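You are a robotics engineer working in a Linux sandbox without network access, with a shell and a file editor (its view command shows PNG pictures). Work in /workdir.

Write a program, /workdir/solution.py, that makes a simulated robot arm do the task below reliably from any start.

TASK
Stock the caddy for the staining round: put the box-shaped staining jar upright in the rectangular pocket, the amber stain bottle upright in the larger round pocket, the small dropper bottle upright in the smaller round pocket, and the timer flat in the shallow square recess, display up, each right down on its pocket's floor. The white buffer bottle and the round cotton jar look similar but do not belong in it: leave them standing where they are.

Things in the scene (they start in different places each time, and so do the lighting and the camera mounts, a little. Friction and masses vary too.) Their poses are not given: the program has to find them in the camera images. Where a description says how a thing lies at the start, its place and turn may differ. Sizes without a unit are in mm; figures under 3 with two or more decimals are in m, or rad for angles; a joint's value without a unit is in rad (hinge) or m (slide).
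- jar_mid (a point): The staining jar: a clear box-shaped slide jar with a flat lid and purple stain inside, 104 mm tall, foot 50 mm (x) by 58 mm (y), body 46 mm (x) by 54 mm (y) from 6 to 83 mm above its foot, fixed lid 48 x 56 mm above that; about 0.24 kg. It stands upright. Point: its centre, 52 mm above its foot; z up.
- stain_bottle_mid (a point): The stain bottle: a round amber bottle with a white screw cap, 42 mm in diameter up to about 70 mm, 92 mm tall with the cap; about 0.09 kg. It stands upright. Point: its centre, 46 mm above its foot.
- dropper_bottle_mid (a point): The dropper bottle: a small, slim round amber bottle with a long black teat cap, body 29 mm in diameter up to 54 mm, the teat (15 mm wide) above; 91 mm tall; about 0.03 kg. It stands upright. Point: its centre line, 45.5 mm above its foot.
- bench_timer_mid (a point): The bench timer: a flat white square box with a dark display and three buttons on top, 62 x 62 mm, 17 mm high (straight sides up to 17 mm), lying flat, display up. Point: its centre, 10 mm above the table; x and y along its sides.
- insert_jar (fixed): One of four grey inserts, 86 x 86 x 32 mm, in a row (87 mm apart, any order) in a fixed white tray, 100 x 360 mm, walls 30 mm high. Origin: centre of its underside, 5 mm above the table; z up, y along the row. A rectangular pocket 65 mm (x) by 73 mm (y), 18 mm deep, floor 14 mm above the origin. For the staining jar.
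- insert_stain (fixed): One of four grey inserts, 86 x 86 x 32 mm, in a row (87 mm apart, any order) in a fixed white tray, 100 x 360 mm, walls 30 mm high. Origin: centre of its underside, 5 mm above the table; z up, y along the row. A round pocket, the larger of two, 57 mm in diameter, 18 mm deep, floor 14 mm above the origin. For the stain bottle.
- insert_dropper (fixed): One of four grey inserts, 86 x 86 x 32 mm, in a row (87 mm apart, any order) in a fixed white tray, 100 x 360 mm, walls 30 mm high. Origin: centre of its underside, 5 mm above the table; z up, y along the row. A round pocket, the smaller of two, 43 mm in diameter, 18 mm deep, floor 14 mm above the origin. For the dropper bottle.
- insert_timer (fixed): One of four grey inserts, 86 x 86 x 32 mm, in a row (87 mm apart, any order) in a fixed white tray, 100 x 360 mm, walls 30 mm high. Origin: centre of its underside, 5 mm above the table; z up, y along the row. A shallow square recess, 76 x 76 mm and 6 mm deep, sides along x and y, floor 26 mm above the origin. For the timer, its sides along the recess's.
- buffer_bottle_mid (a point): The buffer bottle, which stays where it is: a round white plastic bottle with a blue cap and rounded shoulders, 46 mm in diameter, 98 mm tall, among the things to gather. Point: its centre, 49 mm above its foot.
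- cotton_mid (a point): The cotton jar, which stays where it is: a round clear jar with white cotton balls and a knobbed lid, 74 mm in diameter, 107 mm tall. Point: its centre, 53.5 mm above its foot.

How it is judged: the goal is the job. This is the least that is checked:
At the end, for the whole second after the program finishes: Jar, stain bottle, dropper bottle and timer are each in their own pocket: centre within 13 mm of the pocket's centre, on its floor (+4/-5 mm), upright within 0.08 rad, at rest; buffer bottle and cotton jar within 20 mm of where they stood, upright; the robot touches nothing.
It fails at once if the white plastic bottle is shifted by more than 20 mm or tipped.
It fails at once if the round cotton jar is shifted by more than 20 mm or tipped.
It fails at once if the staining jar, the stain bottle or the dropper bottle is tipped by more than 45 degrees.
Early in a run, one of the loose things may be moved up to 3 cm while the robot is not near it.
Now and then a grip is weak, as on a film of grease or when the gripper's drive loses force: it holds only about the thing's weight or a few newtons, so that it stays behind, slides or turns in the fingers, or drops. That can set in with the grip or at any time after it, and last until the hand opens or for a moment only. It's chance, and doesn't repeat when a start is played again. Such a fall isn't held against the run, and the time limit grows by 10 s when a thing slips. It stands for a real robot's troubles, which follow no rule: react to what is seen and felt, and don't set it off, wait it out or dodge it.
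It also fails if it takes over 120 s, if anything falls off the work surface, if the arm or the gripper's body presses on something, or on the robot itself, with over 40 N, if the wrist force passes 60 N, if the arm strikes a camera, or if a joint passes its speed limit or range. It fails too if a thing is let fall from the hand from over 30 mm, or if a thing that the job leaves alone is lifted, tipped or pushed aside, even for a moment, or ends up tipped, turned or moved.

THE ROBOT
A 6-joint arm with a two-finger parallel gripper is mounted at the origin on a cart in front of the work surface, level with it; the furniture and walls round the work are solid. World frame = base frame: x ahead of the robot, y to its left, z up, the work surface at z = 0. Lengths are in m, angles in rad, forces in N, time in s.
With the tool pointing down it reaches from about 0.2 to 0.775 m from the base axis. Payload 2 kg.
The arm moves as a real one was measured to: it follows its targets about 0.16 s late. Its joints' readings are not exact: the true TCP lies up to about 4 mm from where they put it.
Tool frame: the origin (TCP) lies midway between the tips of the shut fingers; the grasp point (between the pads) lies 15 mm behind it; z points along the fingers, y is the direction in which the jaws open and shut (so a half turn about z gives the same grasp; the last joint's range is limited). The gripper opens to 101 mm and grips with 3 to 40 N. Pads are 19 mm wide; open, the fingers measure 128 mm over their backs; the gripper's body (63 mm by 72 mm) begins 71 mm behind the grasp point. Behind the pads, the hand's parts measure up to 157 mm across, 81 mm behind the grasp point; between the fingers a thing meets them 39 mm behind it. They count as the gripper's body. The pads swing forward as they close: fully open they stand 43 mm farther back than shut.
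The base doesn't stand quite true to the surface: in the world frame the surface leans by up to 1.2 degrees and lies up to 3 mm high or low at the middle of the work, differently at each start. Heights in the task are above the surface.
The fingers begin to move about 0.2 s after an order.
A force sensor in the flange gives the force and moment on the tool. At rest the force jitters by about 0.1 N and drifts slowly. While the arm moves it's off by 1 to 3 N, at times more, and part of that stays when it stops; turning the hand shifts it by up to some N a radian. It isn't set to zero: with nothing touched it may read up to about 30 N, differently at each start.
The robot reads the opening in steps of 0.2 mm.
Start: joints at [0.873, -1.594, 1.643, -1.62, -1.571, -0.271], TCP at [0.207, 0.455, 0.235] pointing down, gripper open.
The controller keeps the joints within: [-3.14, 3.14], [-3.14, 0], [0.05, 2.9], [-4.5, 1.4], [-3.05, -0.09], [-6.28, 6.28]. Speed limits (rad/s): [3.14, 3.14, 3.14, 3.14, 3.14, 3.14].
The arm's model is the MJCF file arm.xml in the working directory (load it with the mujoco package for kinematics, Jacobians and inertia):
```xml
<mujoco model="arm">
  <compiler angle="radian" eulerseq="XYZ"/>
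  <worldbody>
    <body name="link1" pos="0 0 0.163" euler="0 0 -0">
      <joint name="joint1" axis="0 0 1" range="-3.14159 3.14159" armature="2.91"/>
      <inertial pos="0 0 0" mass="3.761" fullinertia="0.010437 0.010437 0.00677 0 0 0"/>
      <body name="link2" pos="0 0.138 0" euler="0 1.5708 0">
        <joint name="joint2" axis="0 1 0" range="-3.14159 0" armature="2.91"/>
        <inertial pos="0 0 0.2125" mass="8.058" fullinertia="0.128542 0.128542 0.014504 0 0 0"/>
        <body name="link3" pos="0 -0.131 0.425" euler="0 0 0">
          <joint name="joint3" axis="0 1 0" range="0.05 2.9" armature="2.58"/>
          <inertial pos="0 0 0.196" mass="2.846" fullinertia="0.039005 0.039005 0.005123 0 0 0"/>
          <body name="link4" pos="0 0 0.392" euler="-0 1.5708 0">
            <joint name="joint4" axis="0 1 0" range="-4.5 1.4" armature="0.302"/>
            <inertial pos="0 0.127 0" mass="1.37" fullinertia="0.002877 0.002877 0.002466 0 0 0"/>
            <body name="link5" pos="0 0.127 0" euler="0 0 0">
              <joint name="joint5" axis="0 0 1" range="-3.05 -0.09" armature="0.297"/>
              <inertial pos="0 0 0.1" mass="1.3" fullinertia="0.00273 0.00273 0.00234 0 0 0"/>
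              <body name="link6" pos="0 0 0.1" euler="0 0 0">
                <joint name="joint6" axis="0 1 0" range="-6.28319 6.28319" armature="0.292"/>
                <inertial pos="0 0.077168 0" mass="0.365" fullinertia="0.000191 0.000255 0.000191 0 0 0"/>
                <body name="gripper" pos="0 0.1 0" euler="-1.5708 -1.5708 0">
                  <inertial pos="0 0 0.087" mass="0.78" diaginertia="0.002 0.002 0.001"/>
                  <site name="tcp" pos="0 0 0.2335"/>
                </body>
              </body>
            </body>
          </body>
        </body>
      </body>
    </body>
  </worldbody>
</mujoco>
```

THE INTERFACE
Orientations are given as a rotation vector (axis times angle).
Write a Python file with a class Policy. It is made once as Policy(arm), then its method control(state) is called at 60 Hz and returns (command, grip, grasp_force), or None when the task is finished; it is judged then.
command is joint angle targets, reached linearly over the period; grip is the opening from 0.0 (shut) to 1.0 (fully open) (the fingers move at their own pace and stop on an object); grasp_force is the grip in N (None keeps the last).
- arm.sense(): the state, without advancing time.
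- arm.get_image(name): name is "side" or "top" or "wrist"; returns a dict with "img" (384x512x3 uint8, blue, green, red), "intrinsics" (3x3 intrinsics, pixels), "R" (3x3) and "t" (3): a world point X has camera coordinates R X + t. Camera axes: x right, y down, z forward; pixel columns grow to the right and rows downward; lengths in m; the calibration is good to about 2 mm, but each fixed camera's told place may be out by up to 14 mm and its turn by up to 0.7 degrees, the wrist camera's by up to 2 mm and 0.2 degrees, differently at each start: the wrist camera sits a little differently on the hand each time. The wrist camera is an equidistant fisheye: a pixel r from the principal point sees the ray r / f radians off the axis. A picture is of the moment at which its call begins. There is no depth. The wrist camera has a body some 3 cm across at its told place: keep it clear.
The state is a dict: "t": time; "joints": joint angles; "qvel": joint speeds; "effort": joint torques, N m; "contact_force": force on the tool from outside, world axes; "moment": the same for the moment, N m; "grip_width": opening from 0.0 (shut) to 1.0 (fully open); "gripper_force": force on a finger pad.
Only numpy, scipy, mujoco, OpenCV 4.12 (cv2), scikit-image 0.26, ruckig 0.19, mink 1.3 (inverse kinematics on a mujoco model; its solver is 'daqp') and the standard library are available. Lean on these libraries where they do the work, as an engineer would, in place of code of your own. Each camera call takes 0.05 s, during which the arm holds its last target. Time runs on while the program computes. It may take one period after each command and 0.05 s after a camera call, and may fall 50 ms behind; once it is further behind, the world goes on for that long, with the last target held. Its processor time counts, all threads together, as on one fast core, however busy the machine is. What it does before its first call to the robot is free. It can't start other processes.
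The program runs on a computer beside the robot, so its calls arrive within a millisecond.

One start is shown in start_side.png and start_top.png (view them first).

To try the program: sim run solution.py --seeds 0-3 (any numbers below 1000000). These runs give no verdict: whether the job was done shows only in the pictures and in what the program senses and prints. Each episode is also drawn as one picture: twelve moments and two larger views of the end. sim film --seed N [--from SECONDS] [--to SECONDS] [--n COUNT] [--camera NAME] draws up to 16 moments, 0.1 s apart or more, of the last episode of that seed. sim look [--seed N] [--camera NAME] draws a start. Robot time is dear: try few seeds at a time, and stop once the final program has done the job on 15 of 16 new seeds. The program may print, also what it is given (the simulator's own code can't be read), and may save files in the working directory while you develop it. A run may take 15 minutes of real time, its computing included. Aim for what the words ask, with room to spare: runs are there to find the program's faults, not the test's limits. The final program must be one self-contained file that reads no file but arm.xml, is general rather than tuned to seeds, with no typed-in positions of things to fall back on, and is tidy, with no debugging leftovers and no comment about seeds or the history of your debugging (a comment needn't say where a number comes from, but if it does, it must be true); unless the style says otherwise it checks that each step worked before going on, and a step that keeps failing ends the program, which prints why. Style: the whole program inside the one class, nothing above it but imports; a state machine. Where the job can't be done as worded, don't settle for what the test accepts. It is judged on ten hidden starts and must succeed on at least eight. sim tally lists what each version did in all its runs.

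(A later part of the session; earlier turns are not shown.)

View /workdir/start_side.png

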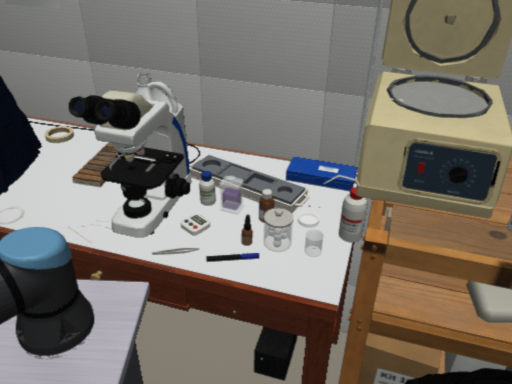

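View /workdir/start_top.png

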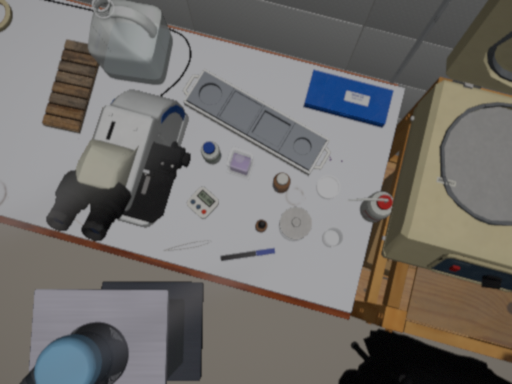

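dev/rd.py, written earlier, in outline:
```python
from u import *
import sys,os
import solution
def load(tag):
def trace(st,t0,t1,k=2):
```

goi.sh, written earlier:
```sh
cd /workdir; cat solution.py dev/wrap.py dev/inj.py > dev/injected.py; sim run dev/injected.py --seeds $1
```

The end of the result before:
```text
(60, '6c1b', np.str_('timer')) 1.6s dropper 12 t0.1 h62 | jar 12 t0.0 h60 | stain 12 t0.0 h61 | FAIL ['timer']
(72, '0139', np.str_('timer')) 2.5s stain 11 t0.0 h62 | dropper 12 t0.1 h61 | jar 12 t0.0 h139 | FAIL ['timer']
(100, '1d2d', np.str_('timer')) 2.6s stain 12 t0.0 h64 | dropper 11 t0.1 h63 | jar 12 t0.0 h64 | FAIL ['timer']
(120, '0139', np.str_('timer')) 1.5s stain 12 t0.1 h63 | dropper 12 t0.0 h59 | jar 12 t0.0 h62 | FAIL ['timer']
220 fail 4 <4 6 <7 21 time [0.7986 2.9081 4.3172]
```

```bash
cd /workdir; export OMP_NUM_THREADS=1; bash dev/goi.sh 20-23
```

```text
seed 20: ran (63.53 s, 5.03 s of it while the program computed)
  peaks (forces smoothed over 0.04 s; joint_speed as a share of its limit): {'wrist_N': 17.34, 'joint_speed': 0.71}
  printed:
    tag 64b2
       8.4 s  plan: timer next, with 9 mm of room
      10.0 s  approach: moved: stain
      10.0 s  plan: timer next, with 9 mm of room
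            pad force sag at 13.20 lift
      13.2 s  lift: timer: weak grip
      14.9 s  release: the timer is not in its pocket []
      14.9 s  plan: timer next, with 9 mm of room
      27.5 s  release: the timer is in its pocket, 0.9 mm off centre [contact 1.1]
      27.6 s  plan: dropper next, with 12 mm of room
      37.1 s  release: the dropper is in its pocket, 0.7 mm off centre [contact -1.0]
      37.2 s  plan: stain next, with 11 mm of room
            INJECT 44.44 stain [0.9432963265132267, np.int64(3)]
            pad force sag at 44.66 carry
      44.8 s  carry: stain: lost grip
            held regain [-23.2  -0.1  36.9] [-0.001 -0.299 -0.   ]
      45.2 s  regain: putting the stain down
      50.8 s  search: the stain is in its pocket, 0.7 mm off centre [contact -1.0]
      51.9 s  plan: jar next, with 12 mm of room
            INJECT 56.31 jar [0.3024904835039287, np.int64(3)]
            pad force sag at 56.52 carry
      56.6 s  carry: jar: lost grip
      57.1 s  regain: the jar has fallen
      61.8 s  search: the jar is not in its pocket [contact -1.0]
      62.2 s  plan: giving up, no clear way to move: jar
seed 21: ran (51.98 s, 6.86 s of it while the program computed)
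  peaks (forces smoothed over 0.04 s; joint_speed as a share of its limit): {'wrist_N': 17.97, 'joint_speed': 0.62}
  printed:
    tag 0173
       8.2 s  plan: stain next, with 12 mm of room
       9.9 s  approach: moved: timer
      10.0 s  plan: stain next, with 12 mm of room
            pad force sag at 14.38 lift
      22.0 s  release: the stain is in its pocket, 0.7 mm off centre [None -6.0]
      22.1 s  plan: dropper next, with 12 mm of room
      32.9 s  release: the dropper is in its pocket, 0.6 mm off centre [contact 1.2]
      33.0 s  plan: jar next, with 12 mm of room
            pad force sag at 36.49 lift
      36.5 s  lift: jar: weak grip
      38.4 s  release: the jar is not in its pocket [contact 1.2]
      38.5 s  plan: jar next, with 12 mm of room
            INJECT 43.22 jar [0.6066564038485751, np.int64(5)]
            pad force sag at 43.43 carry
      43.6 s  carry: jar: contact
            held: unseen regain
      44.0 s  regain: putting the jar down
      49.9 s  search: the jar is not in its pocket [contact 64.0]
      50.6 s  plan: giving up, no clear way to move: jar, timer
seed 22: ran (59.07 s, 3.85 s of it while the program computed)
  peaks (forces smoothed over 0.04 s; joint_speed as a share of its limit): {'wrist_N': 38.43, 'joint_speed': 0.62}
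  printed:
    tag 0c8a
       8.0 s  plan: timer next, with 12 mm of room
            pad force sag at 11.68 lift
      11.7 s  lift: timer: weak grip
      14.5 s  release: the timer is not in its pocket []
      14.6 s  plan: timer next, with 12 mm of room
            pad force sag at 18.49 carry
      23.7 s  release: the timer is in its pocket, 0.3 mm off centre [contact -0.6]
      23.7 s  plan: jar next, with 12 mm of room
      25.2 s  approach: moved: jar
      25.2 s  plan: jar next, with 12 mm of room
            INJECT 29.39 jar [0.49853499531939893, np.int64(5)]
            pad force sag at 29.61 carry
            held seat [13.4  0.3 19.1] [ 0.001  0.12  -0.001]
      33.4 s  release: the jar is in its pocket, 2.6 mm off centre [contact 3.4]
      33.5 s  plan: stain next, with 12 mm of room
      44.4 s  release: the stain is in its pocket, 0.8 mm off centre [contact 1.1]
      44.5 s  plan: dropper next, with 12 mm of room
            INJECT 51.13 dropper [0.88005624120639, np.int64(5)]
            pad force sag at 51.35 carry
      51.5 s  carry: dropper: lost grip
      51.9 s  regain: the dropper has fallen
      57.1 s  search: the dropper is not in its pocket [contact 1.1]
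      57.8 s  plan: giving up, no clear way to move: dropper
seed 23: ran (68.13 s, 4.19 s of it while the program computed)
  peaks (forces smoothed over 0.04 s; joint_speed as a share of its limit): {'wrist_N': 8.95, 'joint_speed': 0.6}
  printed:
    tag 14d8
       7.8 s  plan: timer next, with 11 mm of room
       9.7 s  approach: moved: timer
       9.7 s  plan: timer next, with 11 mm of room
      22.5 s  release: the timer is in its pocket, 0.5 mm off centre [contact 0.9]
      22.6 s  plan: stain next, with 10 mm of room
            INJECT 27.58 stain [0.15805214112915633, np.int64(25)]
            pad force sag at 27.80 carry
      28.3 s  carry: stain: lost grip
      28.7 s  regain: the stain has fallen
      34.0 s  search: the stain is not in its pocket [contact 0.9]
      35.0 s  plan: dropper next, with 12 mm of room
      45.7 s  release: the dropper is in its pocket, 1.2 mm off centre [contact 0.4]
      45.8 s  plan: jar next, with 12 mm of room
            INJECT 50.89 jar [0.260015376829552, np.int64(3)]
            pad force sag at 51.11 carry
      51.2 s  carry: jar: lost grip
      51.7 s  regain: the jar has fallen
      56.9 s  search: the jar is not in its pocket [contact 0.4]
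      57.4 s  plan: jar next, with 12 mm of room
      66.8 s  release: the jar is in its pocket, 0.9 mm off centre [contact 2.3]
      66.8 s  plan: giving up, no clear way to move: stain
seed 20 drawn, picture: /workdir/pics/film_49_20.png
seed 21 drawn, picture: /workdir/pics/film_49_21.png
seed 22 drawn, picture: /workdir/pics/film_49_22.png
seed 23 drawn, picture: /workdir/pics/film_49_23.png
4 run
```

```bash
cd /workdir/dev; export OMP_NUM_THREADS=1; python -c "
from rd import *
ims=[]
for tag,t0 in (('64b2',56.5),('0173',43.5),('0c8a',51.5),('14d8',28)):
    st,p=load(tag); q=[x for x in p if x[0]>t0 and x[1]=='search'][:3]; ims.append(np.hstack([x[2]['img'] for x in q]))
cv2.imwrite('/workdir/pics/m.png',np.vstack(ims))
st,p=load('0173'); trace(st,13.5,21,6)
st,p=load('0c8a'); trace(st,18.2,21,5)
"
```

View /workdir/pics/m.png

```text
13.51 grasp    [ 420.8 -383.1   52.1] cmd z 37.4 [-5.9  1.2 -1. ] [-0.05 -0.11  0.15] w 58.1 gf 0.0
13.61 grasp    [ 420.7 -382.9   42.5] cmd z 37.1 [-5.8  0.8 -0.7] [-0.05 -0.1   0.14] w 58.1 gf 0.0
13.71 grasp    [ 420.7 -382.9   38.7] cmd z 37.1 [-5.7  0.9 -0.6] [-0.05 -0.09  0.14] w 58.1 gf 0.0
13.81 grasp    [ 420.8 -383.    37.5] cmd z 37.1 [-6.   1.4 -0.6] [-0.05 -0.11  0.15] w 58.1 gf 0.0
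13.91 grasp    [ 420.8 -383.    37.2] cmd z 37.1 [-5.9  1.1 -0.1] [-0.05 -0.11  0.15] w 58.1 gf 0.0
14.01 grasp    [ 420.8 -383.    37.2] cmd z 37.1 [-6.   1.  -0.2] [-0.06 -0.11  0.14] w 56.8 gf 0.0
14.11 grasp    [ 420.8 -383.    37.1] cmd z 37.1 [-5.5  1.1 -0.5] [-0.06 -0.11  0.14] w 44.6 gf 0.0
14.21 grasp    [ 420.9 -383.2   37.5] cmd z 37.1 [-6.1  1.5  4.4] [0.09 0.13 0.14] w 39.9 gf 24.0
14.31 lift     [ 420.9 -383.2   37.5] cmd z 37.6 [-6.6  1.5  3.9] [0.09 0.13 0.15] w 39.9 gf 23.9
14.41 lift     [ 420.8 -383.    37.5] cmd z 44.2 [-5.5  1.1 -1. ] [-0.06 -0.12  0.15] w 40.3 gf 12.8
14.51 lift     [ 420.6 -382.8   40.8] cmd z 58.2 [-5.4  2.  -1.7] [-0.06 -0.08  0.16] w 40.3 gf 11.5
14.61 lift     [ 420.7 -382.9   50.4] cmd z 73.2 [-5.5  1.6 -2.2] [-0.06 -0.09  0.14] w 40.3 gf 11.5
14.71 lift     [ 420.8 -383.    63.8] cmd z 87.7 [-6.   0.9 -1.5] [-0.06 -0.09  0.15] w 40.3 gf 11.5
14.81 lift     [ 420.9 -383.1   78.1] cmd z 96.2 [-6.8  0.8 -1. ] [-0.06 -0.1   0.16] w 40.3 gf 11.5
14.91 lift     [ 421.  -383.3   89.6] cmd z 97.3 [-6.4  1.2 -0.1] [-0.07 -0.09  0.16] w 40.3 gf 11.5
15.01 lift     [ 420.9 -383.2   95. ] cmd z 97.3 [-5.7  1.4 -1. ] [-0.06 -0.08  0.16] w 40.3 gf 11.5
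15.11 lift     [ 420.8 -383.1   96.6] cmd z 97.3 [-5.7  1.4 -1. ] [-0.06 -0.08  0.15] w 40.3 gf 11.5
15.56 carry    [ 420.8 -383.    97.2] cmd z 97.3 [-5.8  1.1 -1.3] [-0.06 -0.1   0.15] w 40.3 gf 11.5
15.66 carry    [ 420.9 -383.    97.2] cmd z 97.3 [-6.1  1.3 -1.4] [-0.06 -0.05  0.16] w 40.3 gf 11.5
15.76 carry    [ 423.6 -382.5   97.2] cmd z 97.3 [-6.1  1.1 -1. ] [-0.09  0.03  0.15] w 40.3 gf 11.5
15.86 carry    [ 432.5 -381.1   97.3] cmd z 97.3 [-6.4  1.2 -0.8] [-0.07 -0.01  0.15] w 40.3 gf 11.5
15.96 carry    [ 446.1 -378.8   97.3] cmd z 97.3 [-6.5  1.8 -1.1] [-0.07 -0.08  0.16] w 40.3 gf 11.5
16.06 carry    [ 461.4 -376.1   97.3] cmd z 97.3 [-6.5  0.8 -0.7] [-0.05 -0.1   0.16] w 40.3 gf 11.5
16.16 carry    [ 477.2 -373.4   97.3] cmd z 97.3 [-6.3  1.5 -0.9] [-0.04 -0.12  0.17] w 40.3 gf 11.5
16.26 carry    [ 493.2 -370.6   97.3] cmd z 97.3 [-6.3  1.3 -2.1] [-0.05 -0.11  0.17] w 40.3 gf 11.5
16.36 carry    [ 509.1 -367.8   97.3] cmd z 97.3 [-5.2  1.6 -1.7] [-0.06 -0.11  0.16] w 40.3 gf 11.5
16.46 carry    [ 525.1 -365.    97.3] cmd z 97.3 [-6.   1.  -1.5] [-0.05 -0.13  0.17] w 40.3 gf 11.5
16.56 carry    [ 539.5 -362.4   97.3] cmd z 97.3 [-5.7  0.9 -0.8] [-0.03 -0.23  0.16] w 40.3 gf 11.5
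16.66 carry    [ 548.3 -360.8   97.3] cmd z 97.3 [-5.6  1.5 -0.9] [-0.03 -0.23  0.17] w 40.3 gf 11.5
16.76 carry    [ 551.6 -360.1   97.1] cmd z 97.3 [-6.1  0.9 -0.6] [-0.04 -0.16  0.17] w 40.3 gf 11.5
16.86 carry    [ 552.7 -359.8   97.2] cmd z 97.3 [-6.3  1.  -0.7] [-0.09 -0.09  0.17] w 40.3 gf 11.5
16.96 carry    [ 555.6 -357.2   97.2] cmd z 97.3 [-7.   0.1 -1.4] [-0.19  0.03  0.17] w 40.3 gf 11.5
17.06 carry    [ 564.6 -348.5   97.2] cmd z 97.3 [-6.5  0.6 -0.4] [-0.14 -0.02  0.16] w 40.3 gf 11.5
17.16 carry    [ 578.3 -335.2   97.2] cmd z 97.3 [-4.8  0.5 -0.5] [-0.08 -0.08  0.17] w 40.3 gf 11.5
17.26 carry    [ 593.7 -320.1   97.2] cmd z 97.3 [-5.6  0.1 -0.7] [-0.06 -0.08  0.16] w 40.3 gf 11.5
17.36 carry    [ 609.6 -304.5   97.2] cmd z 97.3 [-6.2  1.2 -1.7] [-0.05 -0.1   0.17] w 40.3 gf 11.5
17.46 carry    [ 625.3 -288.9   97.3] cmd z 97.3 [-5.4  1.  -1.5] [-0.   -0.16  0.17] w 40.3 gf 11.5
17.56 carry    [ 638.4 -275.8   97.2] cmd z 97.3 [-4.2  1.1 -1.2] [ 0.09 -0.25  0.17] w 40.3 gf 11.5
17.66 carry    [ 645.3 -268.8   97.2] cmd z 97.3 [-5.2  1.4 -0.9] [ 0.05 -0.21  0.18] w 40.3 gf 11.5
17.76 seat     [ 647.6 -266.5   97.2] cmd z 97.3 [-5.5  1.  -0.7] [-0.01 -0.14  0.18] w 40.3 gf 11.5
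17.91 seat     [ 648.3 -265.8   97.2] cmd z 97.3 [-6.   0.9 -1.1] [-0.05 -0.11  0.18] w 40.3 gf 11.5
18.01 seat     [ 648.4 -265.8   97.2] cmd z 97.3 [-5.5  0.6 -1.2] [-0.04 -0.1   0.17] w 40.3 gf 11.5
18.11 seat     [ 648.4 -265.7   97.2] cmd z 97.3 [-6.   0.8 -1. ] [-0.06 -0.11  0.17] w 40.3 gf 11.5
18.21 seat     [ 648.4 -265.8   97.2] cmd z 97.2 [-6.   1.1 -0.8] [-0.07 -0.11  0.17] w 40.3 gf 11.5
18.31 seat     [ 648.4 -265.8   97.1] cmd z 93.6 [-5.9  0.7 -0.7] [-0.06 -0.11  0.17] w 40.3 gf 11.5
18.41 seat     [ 648.5 -265.8   95.4] cmd z 84.7 [-5.9  1.  -0.1] [-0.06 -0.11  0.16] w 40.3 gf 11.5
18.51 seat     [ 648.5 -265.8   89.5] cmd z 79.3 [-5.9  1.1 -0.3] [-0.06 -0.1   0.16] w 40.3 gf 11.5
18.61 seat     [ 648.3 -265.7   83. ] cmd z 79.0 [-6.3  1.1 -1.1] [-0.06 -0.11  0.18] w 40.3 gf 11.5
18.71 seat     [ 648.3 -265.7   80. ] cmd z 78.9 [-5.5  0.8 -0.7] [-0.06 -0.11  0.17] w 40.3 gf 11.5
18.81 seat     [ 648.4 -265.7   79.1] cmd z 75.9 [-5.3  0.8 -0.7] [-0.06 -0.11  0.17] w 40.3 gf 11.5
18.91 seat     [ 648.5 -265.8   77.5] cmd z 70.9 [-5.7  0.9 -0.8] [-0.06 -0.11  0.17] w 40.3 gf 11.5
19.01 seat     [ 648.4 -265.7   73.7] cmd z 65.9 [-5.5  1.  -0.6] [-0.06 -0.11  0.17] w 40.3 gf 11.5
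19.11 seat     [ 648.4 -265.7   69. ] cmd z 60.9 [-5.5  0.4 -0.7] [-0.07 -0.1   0.17] w 40.3 gf 11.5
19.21 seat     [ 648.4 -265.7   64.1] cmd z 58.0 [-5.3  1.3 -1.1] [-0.06 -0.11  0.17] w 40.3 gf 11.5
19.31 seat     [ 648.3 -265.7   60.1] cmd z 58.0 [-6.   0.5 -1.3] [-0.05 -0.1   0.17] w 40.3 gf 11.5
19.41 seat     [ 648.3 -265.7   58.5] cmd z 58.0 [-5.5  0.9 -0.7] [-0.05 -0.11  0.16] w 40.3 gf 11.5
19.51 seat     [ 648.4 -265.7   58. ] cmd z 57.6 [-5.3  0.8 -0.7] [-0.05 -0.11  0.16] w 40.3 gf 11.5
19.61 seat     [ 648.4 -265.7   57.8] cmd z 56.4 [-5.5  0.7 -0.7] [-0.05 -0.11  0.17] w 40.3 gf 11.5
19.71 seat     [ 648.4 -265.7   57. ] cmd z 55.2 [-5.2  0.5  0. ] [-0.05 -0.11  0.16] w 40.3 gf 11.5
19.81 seat     [ 648.4 -265.7   55.9] cmd z 54.0 [-5.1  0.8 -0.2] [-0.06 -0.11  0.16] w 40.3 gf 11.5
19.91 seat     [ 648.4 -265.7   54.7] cmd z 52.8 [-5.3  0.6 -0.7] [-0.05 -0.11  0.17] w 40.3 gf 11.5
20.01 seat     [ 648.4 -265.7   53.5] cmd z 51.6 [-5.   1.  -0.5] [-0.06 -0.11  0.16] w 40.3 gf 11.5
20.11 seat     [ 648.4 -265.7   52.3] cmd z 50.4 [-5.6  1.   0.4] [-0.05 -0.16  0.17] w 40.3 gf 11.6
20.21 seat     [ 648.4 -265.8   51.3] cmd z 49.2 [-6.2  0.8  1.3] [-0.    0.04  0.16] w 40.5 gf 11.5
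20.31 seat     [ 648.4 -265.8   50.1] cmd z 48.0 [-6.1  0.7  1.2] [-0.    0.06  0.17] w 40.5 gf 11.5
20.41 seat     [ 648.4 -265.8   48.9] cmd z 47.0 [-6.2  1.1  0.8] [-0.    0.09  0.17] w 40.5 gf 11.5
20.51 seat     [ 648.4 -265.8   47.8] cmd z 47.0 [-6.   0.8  1. ] [-0.01  0.09  0.17] w 40.5 gf 11.5
20.61 release  [ 648.4 -265.8   47.3] cmd z 47.0 [-5.9  1.   1.2] [-0.    0.1   0.17] w 40.5 gf 11.5
20.71 release  [ 648.5 -265.8   47.3] cmd z 47.0 [-6.5  1.3  3.5] [0.08 0.27 0.17] w 40.1 gf 23.7
20.81 release  [ 648.5 -265.8   47.1] cmd z 47.0 [-5.4  1.  -0.1] [-0.04 -0.09  0.16] w 45.2 gf 0.0
20.91 release  [ 648.4 -265.8   47. ] cmd z 47.0 [-5.7  0.9 -0.1] [-0.05 -0.11  0.17] w 51.9 gf 0.0
18.21 lift     [ 455.2 -335.3   60.1] cmd z 60.6 [  0.7  -2.6 -10.4] [-0.01  0.22 -0.02] w 61.3 gf 27.4
18.34 carry    [ 455.2 -335.2   60.5] cmd z 60.6 [  1.1  -2.7 -10.3] [-0.02  0.22 -0.03] w 61.3 gf 27.4
18.43 carry    [ 455.2 -335.3   60.5] cmd z 60.6 [  0.9  -2.5 -10.1] [-0.01  0.24 -0.03] w 61.3 gf 27.4
18.51 carry    [ 455.7 -335.7   60.6] cmd z 60.6 [  1.3  -2.9 -10.1] [ 0.02  0.25 -0.02] w 61.7 gf 12.5
18.59 carry    [ 457.2 -337.2   60.6] cmd z 60.6 [ 0.9 -2.4 -9.9] [ 0.04  0.25 -0.02] w 61.9 gf 8.5
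18.68 carry    [ 460.1 -340.    60.6] cmd z 60.6 [ -0.1  -2.9 -10.1] [ 0.05  0.26 -0.01] w 61.9 gf 8.3
18.76 carry    [ 464.6 -344.4   60.5] cmd z 60.6 [ 1.3 -2.3 -9.6] [ 0.05  0.24 -0.01] w 61.9 gf 8.3
18.84 carry    [ 470.5 -350.2   60.6] cmd z 60.6 [  1.3  -3.4 -10. ] [ 0.05  0.21 -0.  ] w 61.9 gf 8.2
18.93 carry    [ 477.2 -356.7   60.6] cmd z 60.6 [  1.   -3.8 -10.7] [0.07 0.17 0.03] w 61.9 gf 8.2
19.01 carry    [ 484.1 -363.6   60.5] cmd z 60.6 [ 0.1 -3.9 -9.1] [0.07 0.14 0.03] w 61.9 gf 8.2
19.09 carry    [ 491.2 -370.5   60.5] cmd z 60.6 [ 1.5 -5.1 -9.6] [0.1  0.11 0.06] w 61.9 gf 8.2
19.18 carry    [ 498.3 -377.5   60.5] cmd z 60.6 [ 1.6 -4.9 -9.2] [0.1  0.08 0.08] w 61.9 gf 8.2
19.26 carry    [ 505.4 -384.5   60.5] cmd z 60.6 [ 1.  -5.1 -9.6] [0.1  0.05 0.09] w 61.9 gf 8.2
19.34 carry    [ 512.6 -391.5   60.5] cmd z 60.6 [  0.8  -5.1 -10.5] [0.11 0.01 0.14] w 61.9 gf 8.2
19.43 carry    [ 519.7 -398.5   60.5] cmd z 60.6 [  1.2  -5.4 -11. ] [ 0.09 -0.03  0.15] w 61.9 gf 8.2
19.51 carry    [ 526.7 -405.2   60.5] cmd z 60.6 [  0.  -6. -10.] [ 0.08 -0.08  0.16] w 61.9 gf 8.2
19.59 carry    [ 532.8 -411.2   60.5] cmd z 60.6 [ 0.4 -5.4 -9.6] [ 0.05 -0.12  0.17] w 61.9 gf 8.2
19.68 carry    [ 537.7 -415.9   60.5] cmd z 60.6 [  0.2  -6.1 -10.3] [ 0.03 -0.16  0.18] w 61.9 gf 8.2
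19.76 carry    [ 541.1 -419.1   60.5] cmd z 60.6 [  0.4  -5.9 -10.4] [ 0.02 -0.17  0.18] w 61.9 gf 8.2
19.84 carry    [ 542.9 -420.8   60.5] cmd z 60.6 [ 0.5 -6.2 -9.9] [ 0.02 -0.16  0.18] w 61.9 gf 8.2
19.93 seat     [ 543.6 -421.5   60.5] cmd z 60.6 [  0.7  -6.1 -10.1] [ 0.03 -0.15  0.2 ] w 61.9 gf 8.2
20.01 seat     [ 543.9 -421.8   60.5] cmd z 60.6 [-0.  -6.5 -9.9] [ 0.02 -0.13  0.21] w 61.9 gf 8.2
20.09 seat     [ 543.9 -421.9   60.5] cmd z 60.6 [ -0.2  -6.6 -10.1] [ 0.02 -0.12  0.21] w 61.9 gf 8.2
20.23 seat     [ 544.  -422.    60.5] cmd z 60.6 [ -0.1  -6.4 -10. ] [ 0.03 -0.13  0.21] w 61.9 gf 8.2
20.31 seat     [ 544.1 -421.9   60.5] cmd z 60.6 [ -0.3  -6.5 -10.3] [ 0.01 -0.12  0.2 ] w 61.9 gf 8.2
20.39 seat     [ 544.3 -421.4   60.5] cmd z 60.6 [ 0.2 -6.6 -9.6] [ 0.04 -0.14  0.2 ] w 61.9 gf 8.2
20.48 seat     [ 544.5 -421.1   60.5] cmd z 60.4 [ 0.4 -6.1 -9.3] [ 0.04 -0.13  0.21] w 61.9 gf 8.2
20.56 seat     [ 544.5 -421.    60.5] cmd z 56.9 [ 0.3 -6.1 -9.7] [ 0.04 -0.13  0.2 ] w 61.9 gf 8.2
20.64 seat     [ 544.6 -421.1   59.3] cmd z 49.6 [ 0.6 -6.3 -9.2] [ 0.03 -0.15  0.21] w 61.9 gf 8.2
20.73 seat     [ 544.7 -421.    55.1] cmd z 43.6 [ 0.3 -5.7 -9.1] [ 0.04 -0.13  0.2 ] w 61.9 gf 8.2
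20.81 seat     [ 544.6 -421.    49.3] cmd z 42.4 [  0.6  -6.3 -10.8] [ 0.03 -0.13  0.21] w 61.9 gf 8.3
20.89 seat     [ 544.5 -420.9   45. ] cmd z 42.4 [  0.4  -5.8 -10.1] [ 0.04 -0.11  0.2 ] w 61.9 gf 8.2
20.98 seat     [ 544.5 -420.9   43.2] cmd z 42.1 [  0.7  -6.3 -10.2] [ 0.04 -0.12  0.2 ] w 61.9 gf 8.2
```

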